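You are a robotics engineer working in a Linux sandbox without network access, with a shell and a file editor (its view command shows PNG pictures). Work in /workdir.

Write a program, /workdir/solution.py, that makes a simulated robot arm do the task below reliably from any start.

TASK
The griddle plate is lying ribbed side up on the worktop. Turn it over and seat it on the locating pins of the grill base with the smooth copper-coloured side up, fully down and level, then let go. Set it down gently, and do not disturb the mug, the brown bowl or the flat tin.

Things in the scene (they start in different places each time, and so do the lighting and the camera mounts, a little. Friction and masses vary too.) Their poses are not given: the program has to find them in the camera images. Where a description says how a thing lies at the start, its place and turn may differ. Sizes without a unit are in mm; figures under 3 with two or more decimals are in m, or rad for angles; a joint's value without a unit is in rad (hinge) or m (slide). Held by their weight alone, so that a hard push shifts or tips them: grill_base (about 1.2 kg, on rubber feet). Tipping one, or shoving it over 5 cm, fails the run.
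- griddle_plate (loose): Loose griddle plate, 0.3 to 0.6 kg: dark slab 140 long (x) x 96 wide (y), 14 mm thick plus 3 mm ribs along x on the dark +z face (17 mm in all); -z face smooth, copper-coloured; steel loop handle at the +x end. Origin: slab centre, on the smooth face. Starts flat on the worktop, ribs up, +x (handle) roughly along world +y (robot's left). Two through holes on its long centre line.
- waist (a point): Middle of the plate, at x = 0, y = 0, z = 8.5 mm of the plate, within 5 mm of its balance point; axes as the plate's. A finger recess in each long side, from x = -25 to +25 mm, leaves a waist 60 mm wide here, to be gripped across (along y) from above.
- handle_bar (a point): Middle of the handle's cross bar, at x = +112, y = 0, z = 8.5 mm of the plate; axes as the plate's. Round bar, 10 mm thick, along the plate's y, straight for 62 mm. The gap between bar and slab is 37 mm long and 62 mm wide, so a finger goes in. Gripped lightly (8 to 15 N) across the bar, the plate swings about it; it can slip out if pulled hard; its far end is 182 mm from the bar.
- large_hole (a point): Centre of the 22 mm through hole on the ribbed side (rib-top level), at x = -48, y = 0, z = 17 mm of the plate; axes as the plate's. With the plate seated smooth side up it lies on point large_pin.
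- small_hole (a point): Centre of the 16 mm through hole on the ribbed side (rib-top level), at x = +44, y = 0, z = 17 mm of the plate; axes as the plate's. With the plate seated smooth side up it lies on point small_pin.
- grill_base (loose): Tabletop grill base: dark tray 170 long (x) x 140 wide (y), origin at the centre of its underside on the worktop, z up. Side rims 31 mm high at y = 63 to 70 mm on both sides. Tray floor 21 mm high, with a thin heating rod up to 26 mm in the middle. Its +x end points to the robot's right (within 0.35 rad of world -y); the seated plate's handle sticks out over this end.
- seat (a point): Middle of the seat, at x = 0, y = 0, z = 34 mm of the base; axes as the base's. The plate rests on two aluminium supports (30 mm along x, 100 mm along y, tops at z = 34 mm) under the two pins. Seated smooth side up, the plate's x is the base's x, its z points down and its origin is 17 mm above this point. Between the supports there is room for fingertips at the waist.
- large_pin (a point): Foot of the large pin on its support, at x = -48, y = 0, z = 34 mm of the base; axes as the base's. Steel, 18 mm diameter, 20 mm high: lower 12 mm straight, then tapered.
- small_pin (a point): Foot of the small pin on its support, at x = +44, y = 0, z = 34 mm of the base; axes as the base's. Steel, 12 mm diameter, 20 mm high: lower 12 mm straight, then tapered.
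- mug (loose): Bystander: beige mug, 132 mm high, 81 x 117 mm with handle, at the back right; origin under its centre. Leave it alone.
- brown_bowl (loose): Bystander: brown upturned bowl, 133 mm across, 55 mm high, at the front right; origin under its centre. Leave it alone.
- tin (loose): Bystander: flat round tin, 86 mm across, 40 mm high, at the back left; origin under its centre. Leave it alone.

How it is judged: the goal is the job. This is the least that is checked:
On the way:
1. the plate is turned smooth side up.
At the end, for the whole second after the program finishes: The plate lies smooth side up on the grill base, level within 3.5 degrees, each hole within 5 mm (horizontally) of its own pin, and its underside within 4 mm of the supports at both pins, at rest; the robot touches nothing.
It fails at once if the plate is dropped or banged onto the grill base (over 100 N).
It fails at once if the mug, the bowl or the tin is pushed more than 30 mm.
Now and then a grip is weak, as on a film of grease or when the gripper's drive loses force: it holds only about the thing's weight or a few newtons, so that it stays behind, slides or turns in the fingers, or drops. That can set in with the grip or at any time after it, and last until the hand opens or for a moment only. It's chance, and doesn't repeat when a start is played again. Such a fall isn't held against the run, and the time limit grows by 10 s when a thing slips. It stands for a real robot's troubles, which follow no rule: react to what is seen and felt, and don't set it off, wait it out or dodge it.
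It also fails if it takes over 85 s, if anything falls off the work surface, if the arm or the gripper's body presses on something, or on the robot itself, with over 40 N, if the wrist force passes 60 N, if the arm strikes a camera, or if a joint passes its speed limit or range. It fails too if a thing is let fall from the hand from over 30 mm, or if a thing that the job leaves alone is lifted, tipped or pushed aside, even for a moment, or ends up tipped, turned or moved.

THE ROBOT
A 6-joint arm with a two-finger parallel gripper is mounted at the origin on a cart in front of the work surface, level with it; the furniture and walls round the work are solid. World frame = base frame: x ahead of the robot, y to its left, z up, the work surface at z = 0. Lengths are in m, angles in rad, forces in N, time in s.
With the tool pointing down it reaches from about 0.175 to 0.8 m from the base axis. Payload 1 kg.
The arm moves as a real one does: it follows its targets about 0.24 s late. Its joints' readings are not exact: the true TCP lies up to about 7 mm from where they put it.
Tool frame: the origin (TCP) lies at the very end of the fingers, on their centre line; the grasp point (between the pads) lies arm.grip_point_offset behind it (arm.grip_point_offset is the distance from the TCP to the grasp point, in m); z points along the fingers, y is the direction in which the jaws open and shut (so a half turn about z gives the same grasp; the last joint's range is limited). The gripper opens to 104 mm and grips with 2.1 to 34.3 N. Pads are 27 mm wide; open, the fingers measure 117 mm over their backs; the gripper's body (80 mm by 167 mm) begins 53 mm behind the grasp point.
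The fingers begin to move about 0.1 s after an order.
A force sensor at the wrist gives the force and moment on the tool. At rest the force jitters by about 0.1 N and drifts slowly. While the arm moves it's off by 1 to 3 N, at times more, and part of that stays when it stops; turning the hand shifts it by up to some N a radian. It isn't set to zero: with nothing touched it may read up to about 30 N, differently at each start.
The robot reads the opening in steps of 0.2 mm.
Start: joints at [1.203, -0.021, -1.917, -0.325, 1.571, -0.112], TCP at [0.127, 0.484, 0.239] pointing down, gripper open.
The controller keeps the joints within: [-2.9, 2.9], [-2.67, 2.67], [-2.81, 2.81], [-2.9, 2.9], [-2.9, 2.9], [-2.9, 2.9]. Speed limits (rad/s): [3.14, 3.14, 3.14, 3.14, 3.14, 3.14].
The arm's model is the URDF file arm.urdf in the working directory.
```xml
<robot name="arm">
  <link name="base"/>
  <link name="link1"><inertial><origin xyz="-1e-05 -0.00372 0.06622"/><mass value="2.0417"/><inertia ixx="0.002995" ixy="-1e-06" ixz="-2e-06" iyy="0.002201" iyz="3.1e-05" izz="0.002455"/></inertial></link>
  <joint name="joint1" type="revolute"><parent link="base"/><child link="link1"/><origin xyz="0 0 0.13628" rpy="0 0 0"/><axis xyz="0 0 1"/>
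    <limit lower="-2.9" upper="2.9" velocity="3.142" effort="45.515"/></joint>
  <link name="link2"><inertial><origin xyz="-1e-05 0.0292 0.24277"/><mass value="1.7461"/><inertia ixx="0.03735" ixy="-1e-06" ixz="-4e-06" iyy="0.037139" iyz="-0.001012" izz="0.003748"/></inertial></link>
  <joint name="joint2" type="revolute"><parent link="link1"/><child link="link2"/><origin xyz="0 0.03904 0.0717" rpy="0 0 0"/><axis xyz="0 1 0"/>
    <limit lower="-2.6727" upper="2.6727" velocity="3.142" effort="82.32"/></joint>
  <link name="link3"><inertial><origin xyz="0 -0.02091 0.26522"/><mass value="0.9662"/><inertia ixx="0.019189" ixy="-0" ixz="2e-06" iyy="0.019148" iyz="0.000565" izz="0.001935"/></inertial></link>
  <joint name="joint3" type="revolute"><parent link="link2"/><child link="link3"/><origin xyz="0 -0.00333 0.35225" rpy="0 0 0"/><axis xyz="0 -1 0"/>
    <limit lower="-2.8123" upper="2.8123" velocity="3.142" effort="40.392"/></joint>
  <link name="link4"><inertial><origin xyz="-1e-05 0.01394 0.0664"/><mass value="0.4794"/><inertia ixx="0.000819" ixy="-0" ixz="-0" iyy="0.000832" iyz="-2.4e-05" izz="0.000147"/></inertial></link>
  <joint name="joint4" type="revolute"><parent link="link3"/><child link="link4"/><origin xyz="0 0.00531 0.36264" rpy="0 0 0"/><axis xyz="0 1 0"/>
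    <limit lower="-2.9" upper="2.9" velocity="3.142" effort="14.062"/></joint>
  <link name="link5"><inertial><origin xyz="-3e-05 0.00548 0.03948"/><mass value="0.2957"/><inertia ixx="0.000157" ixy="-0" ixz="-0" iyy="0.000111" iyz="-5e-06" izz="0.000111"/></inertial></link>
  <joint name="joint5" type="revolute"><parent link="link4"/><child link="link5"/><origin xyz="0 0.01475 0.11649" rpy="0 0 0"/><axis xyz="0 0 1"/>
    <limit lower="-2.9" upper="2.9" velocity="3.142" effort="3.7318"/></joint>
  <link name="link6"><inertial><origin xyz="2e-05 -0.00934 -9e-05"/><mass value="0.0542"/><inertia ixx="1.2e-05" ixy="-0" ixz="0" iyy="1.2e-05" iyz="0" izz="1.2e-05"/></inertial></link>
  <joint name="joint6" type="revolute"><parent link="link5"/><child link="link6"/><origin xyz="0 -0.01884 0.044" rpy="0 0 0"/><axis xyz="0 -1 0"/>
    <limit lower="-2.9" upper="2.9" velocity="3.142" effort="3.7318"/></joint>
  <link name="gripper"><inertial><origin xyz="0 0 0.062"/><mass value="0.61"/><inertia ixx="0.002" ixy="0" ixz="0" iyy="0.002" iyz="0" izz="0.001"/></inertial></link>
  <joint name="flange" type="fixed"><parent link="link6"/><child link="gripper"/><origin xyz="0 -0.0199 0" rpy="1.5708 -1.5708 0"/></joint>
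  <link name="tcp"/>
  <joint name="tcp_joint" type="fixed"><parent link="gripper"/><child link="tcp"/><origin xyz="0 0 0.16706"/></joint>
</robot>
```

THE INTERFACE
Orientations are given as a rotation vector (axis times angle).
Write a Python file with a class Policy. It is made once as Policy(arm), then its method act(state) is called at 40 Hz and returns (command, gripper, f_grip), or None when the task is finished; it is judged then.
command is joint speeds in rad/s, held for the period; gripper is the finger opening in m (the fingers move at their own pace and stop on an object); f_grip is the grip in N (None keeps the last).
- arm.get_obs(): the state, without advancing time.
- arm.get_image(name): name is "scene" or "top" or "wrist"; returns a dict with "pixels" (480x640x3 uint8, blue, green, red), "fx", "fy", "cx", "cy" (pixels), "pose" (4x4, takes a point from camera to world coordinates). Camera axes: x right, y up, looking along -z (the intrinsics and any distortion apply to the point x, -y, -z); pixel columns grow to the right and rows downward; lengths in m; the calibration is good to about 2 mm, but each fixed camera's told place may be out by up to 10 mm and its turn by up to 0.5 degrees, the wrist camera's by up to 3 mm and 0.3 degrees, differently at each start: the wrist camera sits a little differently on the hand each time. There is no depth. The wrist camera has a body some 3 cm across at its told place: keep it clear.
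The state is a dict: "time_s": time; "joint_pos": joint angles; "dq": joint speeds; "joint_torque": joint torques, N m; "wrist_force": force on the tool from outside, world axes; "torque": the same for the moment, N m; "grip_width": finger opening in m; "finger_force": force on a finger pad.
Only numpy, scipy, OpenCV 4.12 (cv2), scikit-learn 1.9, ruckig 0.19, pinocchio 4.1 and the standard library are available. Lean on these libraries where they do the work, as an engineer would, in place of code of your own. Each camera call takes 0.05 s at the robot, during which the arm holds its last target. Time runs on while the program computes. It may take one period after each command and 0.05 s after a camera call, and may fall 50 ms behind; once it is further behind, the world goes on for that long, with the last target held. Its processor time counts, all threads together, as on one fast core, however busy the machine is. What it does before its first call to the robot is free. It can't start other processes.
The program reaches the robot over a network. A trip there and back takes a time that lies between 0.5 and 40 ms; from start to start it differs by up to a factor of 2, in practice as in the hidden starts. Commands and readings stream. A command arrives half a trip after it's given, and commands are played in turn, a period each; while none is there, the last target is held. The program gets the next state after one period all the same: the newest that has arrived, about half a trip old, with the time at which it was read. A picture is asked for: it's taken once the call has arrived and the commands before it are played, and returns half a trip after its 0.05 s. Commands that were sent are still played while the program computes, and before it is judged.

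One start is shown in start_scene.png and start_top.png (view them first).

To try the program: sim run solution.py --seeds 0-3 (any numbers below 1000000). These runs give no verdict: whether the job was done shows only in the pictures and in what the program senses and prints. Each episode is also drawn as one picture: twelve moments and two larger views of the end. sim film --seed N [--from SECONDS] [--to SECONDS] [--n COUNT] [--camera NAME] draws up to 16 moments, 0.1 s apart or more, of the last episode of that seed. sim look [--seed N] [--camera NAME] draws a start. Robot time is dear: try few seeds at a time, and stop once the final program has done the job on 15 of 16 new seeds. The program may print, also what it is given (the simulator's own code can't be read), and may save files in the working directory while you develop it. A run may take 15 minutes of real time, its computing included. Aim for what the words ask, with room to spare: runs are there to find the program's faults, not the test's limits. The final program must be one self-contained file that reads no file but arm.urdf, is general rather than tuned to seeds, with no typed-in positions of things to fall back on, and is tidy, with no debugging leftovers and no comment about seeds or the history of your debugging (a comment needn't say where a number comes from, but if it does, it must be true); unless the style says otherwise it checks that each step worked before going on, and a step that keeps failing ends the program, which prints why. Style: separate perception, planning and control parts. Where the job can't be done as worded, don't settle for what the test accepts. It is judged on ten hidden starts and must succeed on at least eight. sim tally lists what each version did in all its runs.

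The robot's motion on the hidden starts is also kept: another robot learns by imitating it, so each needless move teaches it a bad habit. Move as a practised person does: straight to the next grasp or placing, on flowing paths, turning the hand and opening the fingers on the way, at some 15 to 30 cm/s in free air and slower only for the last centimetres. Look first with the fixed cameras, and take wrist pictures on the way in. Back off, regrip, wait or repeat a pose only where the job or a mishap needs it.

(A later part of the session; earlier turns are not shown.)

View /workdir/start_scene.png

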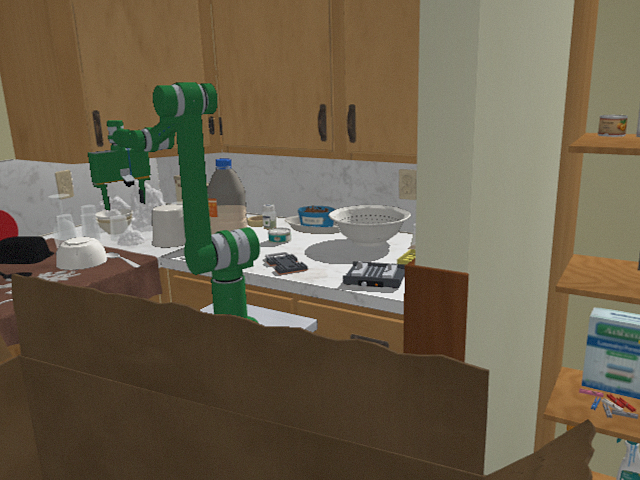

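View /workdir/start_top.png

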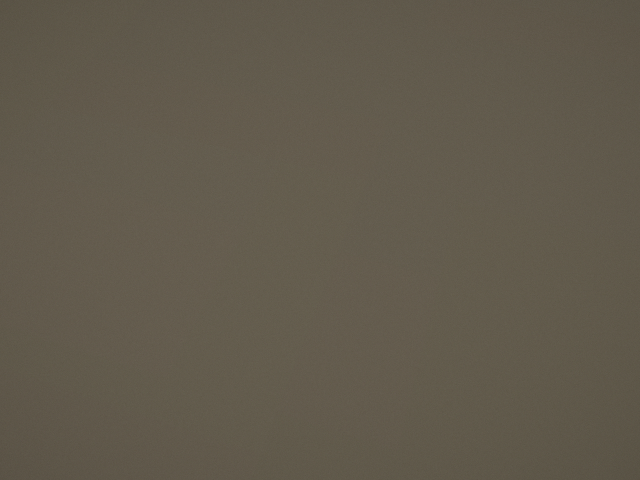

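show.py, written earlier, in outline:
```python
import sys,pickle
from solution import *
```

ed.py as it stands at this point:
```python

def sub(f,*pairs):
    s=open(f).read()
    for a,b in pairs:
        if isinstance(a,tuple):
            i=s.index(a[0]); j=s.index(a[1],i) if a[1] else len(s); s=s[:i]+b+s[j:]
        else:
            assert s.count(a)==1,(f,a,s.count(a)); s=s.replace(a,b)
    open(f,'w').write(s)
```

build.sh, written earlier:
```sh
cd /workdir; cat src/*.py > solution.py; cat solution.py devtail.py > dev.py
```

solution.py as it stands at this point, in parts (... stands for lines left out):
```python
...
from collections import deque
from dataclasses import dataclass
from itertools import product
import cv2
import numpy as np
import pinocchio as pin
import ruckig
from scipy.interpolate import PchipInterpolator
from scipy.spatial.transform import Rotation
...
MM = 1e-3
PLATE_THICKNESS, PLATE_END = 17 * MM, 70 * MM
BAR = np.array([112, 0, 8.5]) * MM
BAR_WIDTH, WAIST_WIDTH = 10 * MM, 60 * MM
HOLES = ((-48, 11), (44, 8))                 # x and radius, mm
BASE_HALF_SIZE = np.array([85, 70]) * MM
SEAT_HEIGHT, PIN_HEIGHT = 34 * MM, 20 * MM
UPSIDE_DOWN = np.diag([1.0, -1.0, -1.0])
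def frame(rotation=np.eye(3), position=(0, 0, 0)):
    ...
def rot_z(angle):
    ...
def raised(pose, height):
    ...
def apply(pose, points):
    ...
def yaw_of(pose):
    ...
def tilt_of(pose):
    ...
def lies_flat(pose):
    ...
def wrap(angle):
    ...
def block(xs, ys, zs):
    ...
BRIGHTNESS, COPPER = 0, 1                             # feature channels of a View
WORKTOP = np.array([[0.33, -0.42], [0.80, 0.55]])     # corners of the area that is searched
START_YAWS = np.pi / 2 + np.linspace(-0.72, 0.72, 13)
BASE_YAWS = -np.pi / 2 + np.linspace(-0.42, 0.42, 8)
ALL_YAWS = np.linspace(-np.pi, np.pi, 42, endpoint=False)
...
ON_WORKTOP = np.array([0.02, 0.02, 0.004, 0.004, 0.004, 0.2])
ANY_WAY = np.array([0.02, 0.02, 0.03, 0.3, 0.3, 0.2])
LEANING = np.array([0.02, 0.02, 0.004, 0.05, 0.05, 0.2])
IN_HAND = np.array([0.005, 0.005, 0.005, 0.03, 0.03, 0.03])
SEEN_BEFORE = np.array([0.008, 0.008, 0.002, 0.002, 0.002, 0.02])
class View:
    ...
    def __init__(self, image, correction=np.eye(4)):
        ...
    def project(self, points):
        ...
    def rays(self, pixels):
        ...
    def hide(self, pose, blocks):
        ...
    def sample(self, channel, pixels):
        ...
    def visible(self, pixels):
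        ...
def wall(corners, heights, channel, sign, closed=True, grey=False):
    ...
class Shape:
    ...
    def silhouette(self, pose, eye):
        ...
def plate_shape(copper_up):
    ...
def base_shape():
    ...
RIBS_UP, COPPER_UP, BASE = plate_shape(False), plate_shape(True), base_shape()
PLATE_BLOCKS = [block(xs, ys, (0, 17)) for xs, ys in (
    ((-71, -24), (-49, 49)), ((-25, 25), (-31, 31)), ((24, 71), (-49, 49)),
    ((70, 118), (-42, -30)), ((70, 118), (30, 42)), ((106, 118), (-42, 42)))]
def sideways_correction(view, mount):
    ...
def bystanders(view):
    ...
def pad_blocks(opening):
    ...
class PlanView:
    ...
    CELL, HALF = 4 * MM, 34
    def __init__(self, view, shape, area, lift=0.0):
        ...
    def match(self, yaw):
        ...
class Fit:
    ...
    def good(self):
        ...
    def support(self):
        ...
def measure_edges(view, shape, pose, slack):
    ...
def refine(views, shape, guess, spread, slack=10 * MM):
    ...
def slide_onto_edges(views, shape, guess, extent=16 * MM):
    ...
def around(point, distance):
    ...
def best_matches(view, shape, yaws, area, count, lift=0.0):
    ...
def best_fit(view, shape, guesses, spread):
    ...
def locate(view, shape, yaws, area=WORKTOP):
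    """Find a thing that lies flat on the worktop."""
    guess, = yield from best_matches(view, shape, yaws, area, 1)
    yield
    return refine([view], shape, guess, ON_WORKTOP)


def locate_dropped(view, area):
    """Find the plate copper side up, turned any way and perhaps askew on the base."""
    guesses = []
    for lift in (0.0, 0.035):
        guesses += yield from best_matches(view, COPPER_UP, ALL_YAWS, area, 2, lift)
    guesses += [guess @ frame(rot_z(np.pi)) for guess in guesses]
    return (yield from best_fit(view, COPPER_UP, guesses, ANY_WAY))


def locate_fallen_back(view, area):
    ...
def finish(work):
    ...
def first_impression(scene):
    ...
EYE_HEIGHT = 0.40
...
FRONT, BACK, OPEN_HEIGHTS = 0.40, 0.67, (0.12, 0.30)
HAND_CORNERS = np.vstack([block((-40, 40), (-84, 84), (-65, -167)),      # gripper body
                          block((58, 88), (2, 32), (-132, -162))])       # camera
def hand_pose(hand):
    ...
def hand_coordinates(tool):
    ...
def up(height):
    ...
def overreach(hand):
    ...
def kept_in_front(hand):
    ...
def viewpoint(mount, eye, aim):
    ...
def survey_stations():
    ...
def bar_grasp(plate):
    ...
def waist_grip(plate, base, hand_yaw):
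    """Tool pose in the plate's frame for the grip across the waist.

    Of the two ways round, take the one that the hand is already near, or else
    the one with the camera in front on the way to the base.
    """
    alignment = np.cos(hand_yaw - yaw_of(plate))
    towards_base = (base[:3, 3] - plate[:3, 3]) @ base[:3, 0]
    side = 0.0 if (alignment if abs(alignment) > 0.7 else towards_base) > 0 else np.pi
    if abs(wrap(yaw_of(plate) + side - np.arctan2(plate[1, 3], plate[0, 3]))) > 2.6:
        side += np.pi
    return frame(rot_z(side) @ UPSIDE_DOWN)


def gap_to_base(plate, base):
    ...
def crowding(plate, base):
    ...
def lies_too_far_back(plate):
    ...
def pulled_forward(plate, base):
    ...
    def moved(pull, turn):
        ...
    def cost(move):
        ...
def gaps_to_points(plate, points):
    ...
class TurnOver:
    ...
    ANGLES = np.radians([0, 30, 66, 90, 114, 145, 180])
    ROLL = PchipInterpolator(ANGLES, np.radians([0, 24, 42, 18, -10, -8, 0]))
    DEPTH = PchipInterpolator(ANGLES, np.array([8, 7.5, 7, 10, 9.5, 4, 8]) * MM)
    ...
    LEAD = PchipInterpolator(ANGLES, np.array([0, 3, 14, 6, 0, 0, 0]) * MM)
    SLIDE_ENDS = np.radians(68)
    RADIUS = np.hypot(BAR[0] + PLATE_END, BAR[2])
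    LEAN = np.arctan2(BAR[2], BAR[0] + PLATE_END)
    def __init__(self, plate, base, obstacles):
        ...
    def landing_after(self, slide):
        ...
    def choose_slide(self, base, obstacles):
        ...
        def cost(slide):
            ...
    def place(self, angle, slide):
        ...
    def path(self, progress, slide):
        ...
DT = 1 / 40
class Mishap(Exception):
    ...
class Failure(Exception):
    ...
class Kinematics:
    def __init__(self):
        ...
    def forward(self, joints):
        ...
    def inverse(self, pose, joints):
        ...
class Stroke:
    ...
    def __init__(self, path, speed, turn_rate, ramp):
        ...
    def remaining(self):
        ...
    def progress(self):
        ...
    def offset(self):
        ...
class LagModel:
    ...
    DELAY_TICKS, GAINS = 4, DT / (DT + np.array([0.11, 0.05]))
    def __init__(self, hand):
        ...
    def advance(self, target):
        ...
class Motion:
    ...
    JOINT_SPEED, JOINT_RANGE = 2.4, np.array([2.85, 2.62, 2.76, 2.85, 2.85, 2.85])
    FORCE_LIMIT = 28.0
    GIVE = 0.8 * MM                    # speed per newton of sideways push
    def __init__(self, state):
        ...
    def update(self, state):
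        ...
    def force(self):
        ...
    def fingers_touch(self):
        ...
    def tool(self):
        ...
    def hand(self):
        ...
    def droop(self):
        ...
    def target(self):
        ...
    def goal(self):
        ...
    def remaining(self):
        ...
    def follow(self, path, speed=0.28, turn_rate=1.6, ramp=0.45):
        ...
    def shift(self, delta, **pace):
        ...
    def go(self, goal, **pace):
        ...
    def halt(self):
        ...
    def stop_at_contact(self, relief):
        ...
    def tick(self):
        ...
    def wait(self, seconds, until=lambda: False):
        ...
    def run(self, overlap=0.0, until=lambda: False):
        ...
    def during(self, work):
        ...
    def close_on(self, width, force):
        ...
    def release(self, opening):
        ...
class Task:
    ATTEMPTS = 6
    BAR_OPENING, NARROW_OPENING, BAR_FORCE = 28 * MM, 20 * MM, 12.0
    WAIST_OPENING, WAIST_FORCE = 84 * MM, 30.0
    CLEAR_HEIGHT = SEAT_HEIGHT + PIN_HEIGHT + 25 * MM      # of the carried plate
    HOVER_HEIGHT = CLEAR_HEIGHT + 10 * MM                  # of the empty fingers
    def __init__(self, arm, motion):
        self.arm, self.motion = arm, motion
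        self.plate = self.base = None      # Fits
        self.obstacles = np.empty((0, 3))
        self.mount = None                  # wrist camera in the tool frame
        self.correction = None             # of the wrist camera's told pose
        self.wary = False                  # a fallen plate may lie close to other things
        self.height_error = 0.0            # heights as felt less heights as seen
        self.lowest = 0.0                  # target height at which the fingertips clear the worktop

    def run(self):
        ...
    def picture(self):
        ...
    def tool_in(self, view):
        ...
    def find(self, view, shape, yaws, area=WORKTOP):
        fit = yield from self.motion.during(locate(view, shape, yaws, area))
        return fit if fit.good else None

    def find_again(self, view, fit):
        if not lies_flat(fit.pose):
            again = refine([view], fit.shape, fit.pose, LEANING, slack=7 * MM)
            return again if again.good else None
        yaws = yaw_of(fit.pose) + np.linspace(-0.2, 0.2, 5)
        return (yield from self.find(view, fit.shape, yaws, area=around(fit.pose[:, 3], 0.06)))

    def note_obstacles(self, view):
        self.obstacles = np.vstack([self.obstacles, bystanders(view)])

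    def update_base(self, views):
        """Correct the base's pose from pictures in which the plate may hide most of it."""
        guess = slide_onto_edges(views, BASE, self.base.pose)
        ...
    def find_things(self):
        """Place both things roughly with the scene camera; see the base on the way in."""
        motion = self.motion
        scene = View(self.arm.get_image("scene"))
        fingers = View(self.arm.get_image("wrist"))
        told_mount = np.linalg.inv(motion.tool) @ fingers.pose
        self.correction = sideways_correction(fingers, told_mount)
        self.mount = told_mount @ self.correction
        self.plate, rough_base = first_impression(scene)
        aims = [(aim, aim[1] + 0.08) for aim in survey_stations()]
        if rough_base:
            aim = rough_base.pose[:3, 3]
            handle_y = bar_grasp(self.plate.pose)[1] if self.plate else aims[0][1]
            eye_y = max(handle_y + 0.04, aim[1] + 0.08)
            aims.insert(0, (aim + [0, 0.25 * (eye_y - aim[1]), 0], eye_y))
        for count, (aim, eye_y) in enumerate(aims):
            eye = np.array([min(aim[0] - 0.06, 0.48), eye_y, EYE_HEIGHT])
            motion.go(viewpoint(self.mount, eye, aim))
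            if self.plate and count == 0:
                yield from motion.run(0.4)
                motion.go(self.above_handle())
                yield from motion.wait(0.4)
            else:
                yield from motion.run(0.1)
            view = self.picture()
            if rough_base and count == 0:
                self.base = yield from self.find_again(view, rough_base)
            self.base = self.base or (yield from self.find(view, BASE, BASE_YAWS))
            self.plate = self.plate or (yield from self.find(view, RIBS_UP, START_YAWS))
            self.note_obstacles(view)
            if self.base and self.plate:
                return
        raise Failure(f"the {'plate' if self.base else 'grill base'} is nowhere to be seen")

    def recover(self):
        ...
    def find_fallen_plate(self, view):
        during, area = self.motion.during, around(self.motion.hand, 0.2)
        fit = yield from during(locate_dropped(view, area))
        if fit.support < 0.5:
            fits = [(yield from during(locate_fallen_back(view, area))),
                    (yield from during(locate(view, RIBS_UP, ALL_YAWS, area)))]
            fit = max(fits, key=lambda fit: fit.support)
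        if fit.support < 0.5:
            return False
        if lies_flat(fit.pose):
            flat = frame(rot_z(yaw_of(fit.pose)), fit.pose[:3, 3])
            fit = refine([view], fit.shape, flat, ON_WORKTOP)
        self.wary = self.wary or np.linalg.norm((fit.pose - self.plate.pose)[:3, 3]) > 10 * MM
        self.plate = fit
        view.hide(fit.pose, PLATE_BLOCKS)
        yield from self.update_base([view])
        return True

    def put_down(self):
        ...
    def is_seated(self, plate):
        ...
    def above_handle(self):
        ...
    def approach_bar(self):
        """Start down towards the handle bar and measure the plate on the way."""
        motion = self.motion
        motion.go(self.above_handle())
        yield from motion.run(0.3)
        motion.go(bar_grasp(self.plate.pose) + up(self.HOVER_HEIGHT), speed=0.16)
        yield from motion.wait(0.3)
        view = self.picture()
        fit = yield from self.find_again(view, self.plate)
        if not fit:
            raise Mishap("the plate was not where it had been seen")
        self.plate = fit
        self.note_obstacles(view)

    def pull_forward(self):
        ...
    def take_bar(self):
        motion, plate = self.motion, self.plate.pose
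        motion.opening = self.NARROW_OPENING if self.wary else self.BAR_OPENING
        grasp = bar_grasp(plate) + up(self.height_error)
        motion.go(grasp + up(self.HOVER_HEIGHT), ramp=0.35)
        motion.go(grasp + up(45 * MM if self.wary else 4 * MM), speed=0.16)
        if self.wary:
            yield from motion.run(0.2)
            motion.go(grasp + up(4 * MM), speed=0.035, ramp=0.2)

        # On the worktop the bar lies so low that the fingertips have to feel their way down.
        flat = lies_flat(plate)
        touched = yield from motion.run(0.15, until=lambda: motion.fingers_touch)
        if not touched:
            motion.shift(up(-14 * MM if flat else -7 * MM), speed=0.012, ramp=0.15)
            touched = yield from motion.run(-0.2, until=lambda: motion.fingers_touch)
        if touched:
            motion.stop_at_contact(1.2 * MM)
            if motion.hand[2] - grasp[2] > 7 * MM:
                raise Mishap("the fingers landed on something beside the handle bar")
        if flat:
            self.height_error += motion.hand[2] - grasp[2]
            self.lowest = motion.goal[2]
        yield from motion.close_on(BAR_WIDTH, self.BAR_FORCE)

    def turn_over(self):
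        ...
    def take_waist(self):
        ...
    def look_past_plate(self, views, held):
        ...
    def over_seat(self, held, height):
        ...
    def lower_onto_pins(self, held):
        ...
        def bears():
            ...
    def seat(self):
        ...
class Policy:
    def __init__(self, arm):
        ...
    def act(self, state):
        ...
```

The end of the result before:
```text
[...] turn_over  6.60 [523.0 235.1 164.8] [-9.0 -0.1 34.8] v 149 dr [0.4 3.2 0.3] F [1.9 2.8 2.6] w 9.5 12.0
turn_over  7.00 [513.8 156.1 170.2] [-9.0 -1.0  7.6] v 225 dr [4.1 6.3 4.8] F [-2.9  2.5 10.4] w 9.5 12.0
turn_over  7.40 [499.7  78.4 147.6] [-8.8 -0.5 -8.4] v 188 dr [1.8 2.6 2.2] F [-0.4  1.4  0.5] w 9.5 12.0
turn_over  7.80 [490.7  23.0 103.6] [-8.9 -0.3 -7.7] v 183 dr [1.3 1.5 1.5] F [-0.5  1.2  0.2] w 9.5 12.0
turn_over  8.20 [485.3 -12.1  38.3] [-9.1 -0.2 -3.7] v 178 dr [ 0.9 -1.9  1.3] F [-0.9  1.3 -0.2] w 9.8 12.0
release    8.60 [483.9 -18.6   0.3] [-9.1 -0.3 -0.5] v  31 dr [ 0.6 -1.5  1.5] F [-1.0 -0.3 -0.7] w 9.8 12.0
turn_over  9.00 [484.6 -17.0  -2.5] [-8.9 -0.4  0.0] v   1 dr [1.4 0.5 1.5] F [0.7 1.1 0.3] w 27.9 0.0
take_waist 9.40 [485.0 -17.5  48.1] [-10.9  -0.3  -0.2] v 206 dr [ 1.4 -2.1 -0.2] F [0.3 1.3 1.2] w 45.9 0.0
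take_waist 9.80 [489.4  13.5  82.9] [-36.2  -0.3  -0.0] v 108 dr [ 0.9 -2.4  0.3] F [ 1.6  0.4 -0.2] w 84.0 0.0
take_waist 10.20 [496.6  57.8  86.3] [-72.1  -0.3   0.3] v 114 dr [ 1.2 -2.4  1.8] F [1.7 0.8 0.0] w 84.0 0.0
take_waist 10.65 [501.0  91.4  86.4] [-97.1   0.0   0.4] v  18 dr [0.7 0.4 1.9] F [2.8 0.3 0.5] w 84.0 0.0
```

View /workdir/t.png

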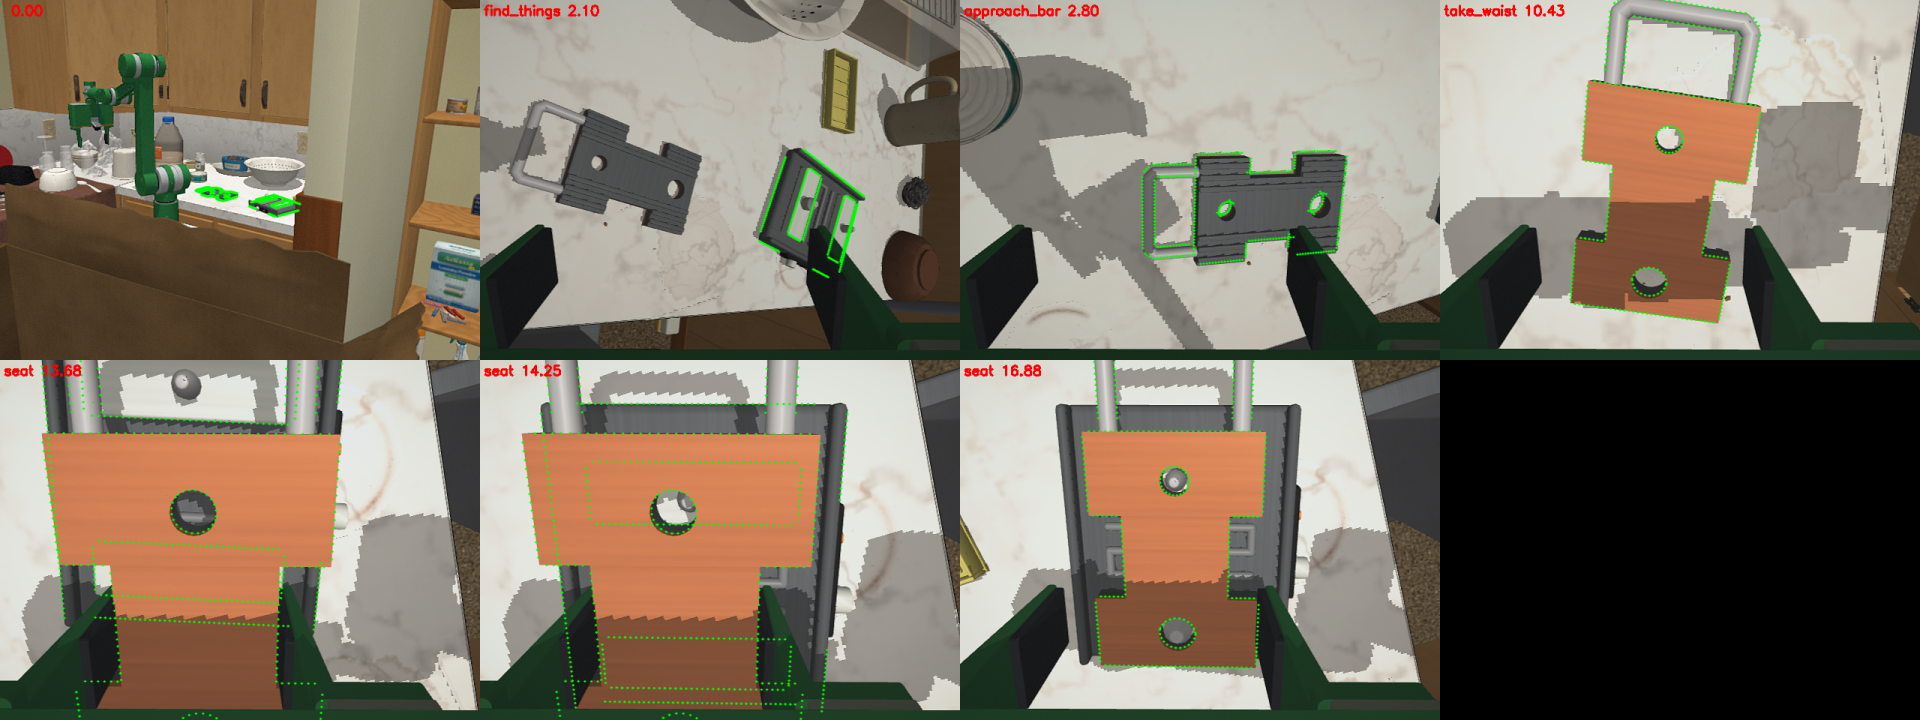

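```bash
cd /workdir && python3 - <<'E'
import pickle,numpy as np,glob
from show import *
for f in sorted(glob.glob('d/r*.pkl'),key=lambda f:int(f[3:].split('_')[0]))[6:]:
  I,L,F=pickle.load(open(f,'rb'))
  rb=[x for x in F if x[1]=='ribs' and x[0]>1 and I[x[0]]['st']['time_s']>0]; cp=[x for x in F if x[1]=='copper']
  tg=np.array([l[0] for l in L]); ix=np.where(tg=='close_on')[0]; 
  if not len(ix) or not cp: continue
  ends=ix[np.r_[np.diff(ix)>1,True]]; starts=ix[np.r_[True,np.diff(ix)>1]]
  s=''
  for a,b in list(zip(starts,ends))[:3]:
    Fz=np.array([l[1]['wrist_force'][2] for l in L[a:b+3]])-L[a-12][1]['wrist_force'][2]
    s+=' | w%.0f z %.1f Fz %.0f/%.0f'%(L[b][1]['grip_width']*1e3,L[b][3][2]*1e3,Fz.max(),Fz[-1])
  sc=[x for x in F if x[0]<=1]; bs=[x for x in F if x[1]=='base' and x[0]>1]
  print(f,'ribs z %.1f m %.2f  copper z %.1f'%(rb[0][2][2,3]*1e3,rb[0][4],cp[0][2][2,3]*1e3),s,'  err',(rb[0][2]-sc[0][2])[:2,3]*1e3,(bs[0][2]-sc[1][2])[:2,3]*1e3)
I,L,F=pickle.load(open('d/r34_84.pkl','rb'))
x=[x for x in F if x[1]=='ribs' and x[0]>1][0]; v=View(I[3]); v.pose=x[6]; v.eye=v.pose[:3,3]
off,J,found,vis,_=measure_edges(v,RIBS_UP,x[2],1.5e-3)
o=cv2.resize(I[3]['pixels'],None,fx=4,fy=4,interpolation=cv2.INTER_CUBIC)
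for p,a,b in zip(v.project(RIBS_UP.silhouette(x[2],v.eye)[0]),off,found): cv2.circle(o,tuple((p*4+1.5).astype(int).tolist()),2,(0,255,0) if b and abs(a)<1.35 else (0,0,255),-1)
cv2.imwrite('t.png',o[700:1500,900:2200])
E
```

View /workdir/t.png

```text
d/r11_286.pkl ribs z -5.3 m 0.91  copper z -5.8  | w10 z -3.5 Fz 10/1 | w60 z -0.3 Fz 5/5   err [6.7 2.4] [ 8.7 -0.1]
d/r12_1442.pkl ribs z -6.3 m 0.94  copper z -6.6  | w10 z -3.6 Fz 11/2 | w60 z -0.2 Fz 7/7   err [ 9.2 -4.9] [10.4 -3.1]
d/r13_344.pkl ribs z -3.7 m 0.88  copper z -3.8  | w10 z -3.1 Fz 13/1 | w60 z 0.8 Fz 8/8   err [4.8 8.1] [10.2 13.2]
d/r14_648.pkl ribs z -2.3 m 0.90  copper z -2.4  | w10 z -4.2 Fz 6/2 | w60 z -0.1 Fz 5/4   err [-31.5 -28.8] [ 17.4 416.8]
d/r15_23.pkl ribs z -4.3 m 0.89  copper z -3.7  | w10 z -3.5 Fz 11/1 | w60 z 0.9 Fz 7/7   err [-26.4  -4.1] [-23.3  -7.8]
d/r16_643.pkl ribs z -3.9 m 0.86  copper z -4.0  | w10 z -3.3 Fz 12/0 | w60 z 0.5 Fz 8/8   err [-31.8 -21.6] [-31.9 -28.9]
d/r17_648.pkl ribs z -2.2 m 0.90  copper z -2.4  | w10 z -4.2 Fz 7/3 | w60 z -0.3 Fz 6/6   err [-31.5 -28.6] [-30.0 -26.5]
d/r18_303.pkl ribs z -3.1 m 0.85  copper z -3.6  | w10 z -3.5 Fz 9/2 | w60 z -0.2 Fz 7/7   err [-16.8  -0.5] [-17.5  -7.4]
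d/r19_1442.pkl ribs z -6.3 m 0.93  copper z -6.6  | w10 z -3.6 Fz 10/1 | w60 z -0.2 Fz 8/8 | w60 z -0.5 Fz 9/9   err [ 9.2 -4.9] [10.5 -3.1]
d/r20_581.pkl ribs z -3.3 m 0.86  copper z 11.8  | w10 z -3.1 Fz 14/1   err [-4.3 -4.2] [5.5 1.0]
d/r21_47.pkl ribs z -4.7 m 0.91  copper z -5.1  | w10 z -3.9 Fz 7/2 | w60 z -2.0 Fz 7/4   err [-12.2 -12.0] [ -7.9 -14.7]
d/r22_286.pkl ribs z -5.4 m 0.91  copper z -5.8  | w10 z -3.4 Fz 10/1 | w60 z -2.0 Fz 3/3 | w60 z 44.5 Fz 10/9   err [6.7 2.4] [ 8.7 -0.1]
d/r23_23.pkl ribs z -4.3 m 0.89  copper z -3.7  | w10 z -3.5 Fz 10/2 | w60 z -0.9 Fz 5/5 | w60 z -1.5 Fz 5/5   err [-26.4  -4.1] [-23.3  -7.8]
d/r24_581.pkl ribs z -3.4 m 0.85  copper z 4.5  | w10 z -3.1 Fz 13/1 | w10 z 37.3 Fz 0/-0 | w60 z -0.9 Fz 8/8   err [-4.3 -4.2] [5.5 1.0]
d/r25_648.pkl ribs z -2.2 m 0.90  copper z -1.6  | w10 z -4.2 Fz 7/3 | w10 z -4.3 Fz 7/3 | w10 z -4.3 Fz 5/3   err [-31.5 -28.6] [-30.0 -26.5]
d/r26_186.pkl ribs z -4.8 m 0.89  copper z 5.6  | w10 z -3.2 Fz 12/1 | w10 z -3.2 Fz 11/1 | w60 z 0.3 Fz 6/6   err [-15.7  -0.6] [-21.2  -6.6]
d/r27_637.pkl ribs z -3.6 m 0.92  copper z -3.4  | w10 z -4.2 Fz 6/2 | w60 z -1.8 Fz 4/4   err [-20.2   1.9] [-5.0  6.4]
d/r28_581.pkl ribs z -3.2 m 0.87  copper z 4.2  | w10 z -3.1 Fz 13/1 | w10 z 43.5 Fz 1/0 | w60 z -1.1 Fz 6/6   err [-4.3 -4.6] [5.5 0.7]
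d/r29_286.pkl ribs z -5.4 m 0.92  copper z -2.6  | w10 z -3.4 Fz 10/1 | w10 z 63.5 Fz 0/0 | w60 z -1.8 Fz 7/7   err [6.8 3.1] [8.6 0.5]
d/r30_648.pkl ribs z -2.2 m 0.90  copper z -1.6  | w10 z -4.3 Fz 6/4 | w10 z -4.3 Fz 6/4 | w60 z -1.7 Fz 5/5   err [-31.3 -28.3] [-30.1 -26.1]
d/r32_199.pkl ribs z -3.9 m 0.89  copper z -3.3  | w60 z -0.8 Fz 4/4 | w10 z -3.8 Fz 9/3 | w60 z -1.6 Fz 4/4   err [-40.3 -11.0] [-99.3 339.4]
d/r33_122.pkl ribs z -4.2 m 0.92  copper z -3.8  | w60 z -1.5 Fz 5/5 | w10 z -3.8 Fz 10/2 | w60 z -1.9 Fz 7/7   err [-19.4  -9.9] [-19.9 -14.0]
d/r34_84.pkl ribs z -4.4 m 0.57  copper z -5.8  | w10 z -3.7 Fz 11/2 | w60 z -3.0 Fz 14/8   err [-56.8 -20.1] [-46.4 -12.7]
```

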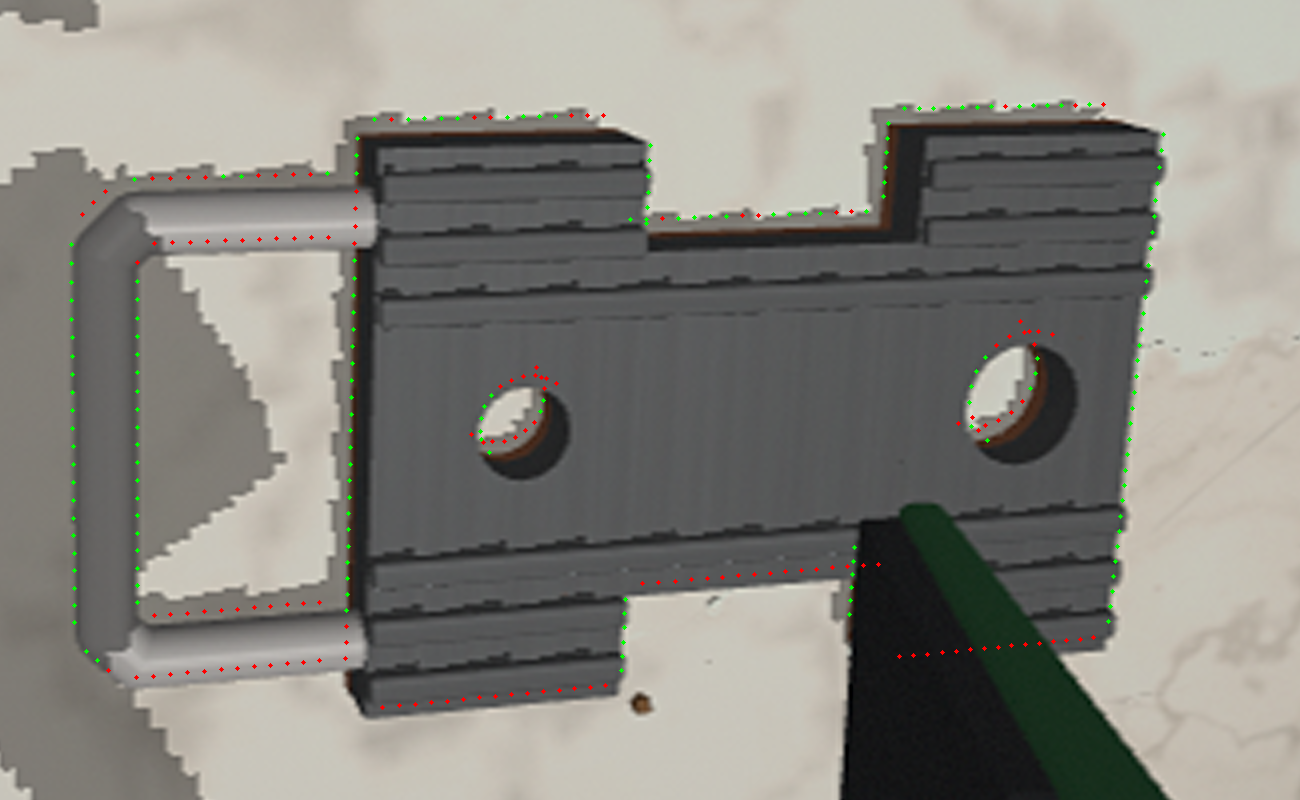

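```bash
cd /workdir && python3 - <<'E'
from ed import sub
sub('src/b_perc.py',("def locate_dropped(",'''def second_opinion(view, fit):
    """Start a doubtful fit afresh from each side, as it may have settled on a shadow."""
    if not 0.45 < fit.matched < 0.8:
        return fit
    guesses = [fit.pose @ frame(position=(x * MM, y * MM, 0))
               for x, y in ((4, 0), (-4, 0), (0, 4), (0, -4))]
    other = yield from best_fit(view, fit.shape, guesses, ON_WORKTOP)
    return max(fit, other, key=lambda fit: fit.support)


def locate_dropped('''))
sub('src/c_plan.py',("frame(rot_z(side) @ UPSIDE_DOWN)","frame(rot_z(side) @ UPSIDE_DOWN, (0, 0, 2 * MM))"),
('''for the grip across the waist.
''','''for the grip across the waist, clear of the worktop.
'''))
sub('src/e_task.py',("""locate(view, shape, yaws, area))
        return fit if""","""locate(view, shape, yaws, area))
        fit = yield from self.motion.during(second_opinion(view, fit))
        return fit if"""),
("""                self.base = yield from self.find_again(view, rough_base)
""","""                self.base = yield from self.find_again(view, rough_base)
                if self.base and self.plate:
                    # The scene camera misplaces both things alike.
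                    self.plate.pose[:2, 3] += (self.base.pose - rough_base.pose)[:2, 3]
"""),
("around(fit.pose[:, 3], 0.06)","around(fit.pose[:, 3], 0.07)"),
("""        self.height_error = 0.0            # heights as felt less heights as seen
""","""        self.felt_level = None             # height of the hand when it touches the worktop
        self.height_error = 0.0            # heights as felt less heights as seen
"""),
("""            self.height_error += motion.hand[2] - grasp[2]
            self.lowest = motion.goal[2]
""","""            self.felt_level, self.lowest = motion.hand[2], motion.goal[2]
"""),
("""    def note_obstacles(""",'''    def accept_plate(self, fit):
        """Take over a close look at the plate; if it lies flat, that shows the worktop's level."""
        self.plate = fit
        if lies_flat(fit.pose):
            self.base.pose[2, 3] = fit.pose[2, 3]
            if self.felt_level is not None:
                self.height_error = self.felt_level - fit.pose[2, 3]

    def note_obstacles('''),
("""        self.plate = fit
        self.note_obstacles(view)""","""        self.accept_plate(fit)
        self.note_obstacles(view)"""),
("""        self.plate = fit
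        if lies_flat(fit.pose):
            self.base.pose[2, 3] = fit.pose[2, 3]
        grasp = hand_coordinates""","""        self.accept_plate(fit)
        grasp = hand_coordinates"""),
("""            self.felt_level, self.lowest = motion.hand[2], motion.goal[2]
""","""            self.felt_level, self.lowest = motion.hand[2], motion.goal[2]
            self.accept_plate(self.plate)
"""))
E
sh build.sh; awk 'length>100' solution.py; python3 - <<'E'
import pickle,numpy as np,time
from show import *
I,L,F=pickle.load(open('d/r34_84.pkl','rb'))
x=[x for x in F if x[1]=='ribs' and x[0]>1][0]; v=View(I[3]); v.pose=x[6]; v.eye=v.pose[:3,3]
tool=Kinematics().forward(np.array(I[3]['st']['joint_pos']))
m=np.linalg.inv(Kinematics().forward(np.array(I[1]['st']['joint_pos'])))@I[1]['pose']
v.hide(v.pose@np.linalg.inv(m),pad_blocks(.1037))
rng=np.random.default_rng(0)
for k in range(12):
  g=frame(position=(*rng.uniform(-.003,.003,2),0))@x[3]@frame(rot_z(rng.uniform(-.04,.04)))
  f=refine([v],RIBS_UP,g,ON_WORKTOP); t=time.time(); s=finish(second_opinion(v,f))
  print(desc(f.pose),'%.2f'%f.matched,'->',desc(s.pose),'%.2f %.3fs'%(s.matched,time.time()-t))
E
```

```text
  508.9   134.0  -5.4 yaw   80.33 tilt  0.05  0.02 0.53 ->   504.4   134.6  -5.8 yaw   80.76 tilt  0.10  0.05 0.91 0.084s
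  504.4   134.7  -5.7 yaw   80.75 tilt  0.03  0.04 0.91 ->   504.4   134.7  -5.7 yaw   80.75 tilt  0.03  0.04 0.91 0.000s
  507.6   134.3  -5.2 yaw   80.75 tilt  0.01 -0.04 0.57 ->   504.3   134.6  -5.9 yaw   80.76 tilt  0.08  0.07 0.91 0.054s
  511.7   133.7  -5.0 yaw   80.90 tilt -0.01 -0.08 0.44 ->   511.7   133.7  -5.0 yaw   80.90 tilt -0.01 -0.08 0.44 0.000s
  511.7   133.7  -5.0 yaw   80.93 tilt -0.01 -0.07 0.44 ->   511.7   133.7  -5.0 yaw   80.93 tilt -0.01 -0.07 0.44 0.000s
  504.4   134.7  -5.7 yaw   80.75 tilt  0.03  0.04 0.91 ->   504.4   134.7  -5.7 yaw   80.75 tilt  0.03  0.04 0.91 0.000s
  507.9   134.3  -5.4 yaw   80.64 tilt  0.01 -0.02 0.55 ->   504.3   134.6  -5.9 yaw   80.76 tilt  0.09  0.09 0.91 0.062s
  504.4   134.7  -5.7 yaw   80.75 tilt  0.03  0.04 0.91 ->   504.4   134.7  -5.7 yaw   80.75 tilt  0.03  0.04 0.91 0.000s
  504.4   134.7  -5.7 yaw   80.75 tilt  0.03  0.03 0.91 ->   504.4   134.7  -5.7 yaw   80.75 tilt  0.03  0.03 0.91 0.000s
  511.7   133.7  -5.0 yaw   80.92 tilt -0.01 -0.07 0.44 ->   511.7   133.7  -5.0 yaw   80.92 tilt -0.01 -0.07 0.44 0.000s
  508.6   134.1  -5.4 yaw   80.20 tilt  0.05  0.02 0.55 ->   504.4   134.6  -5.8 yaw   80.74 tilt  0.08  0.03 0.91 0.063s
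  508.3   134.1  -5.5 yaw   80.24 tilt  0.06  0.03 0.59 ->   504.4   134.7  -5.8 yaw   80.74 tilt  0.09  0.01 0.91 0.060s
```

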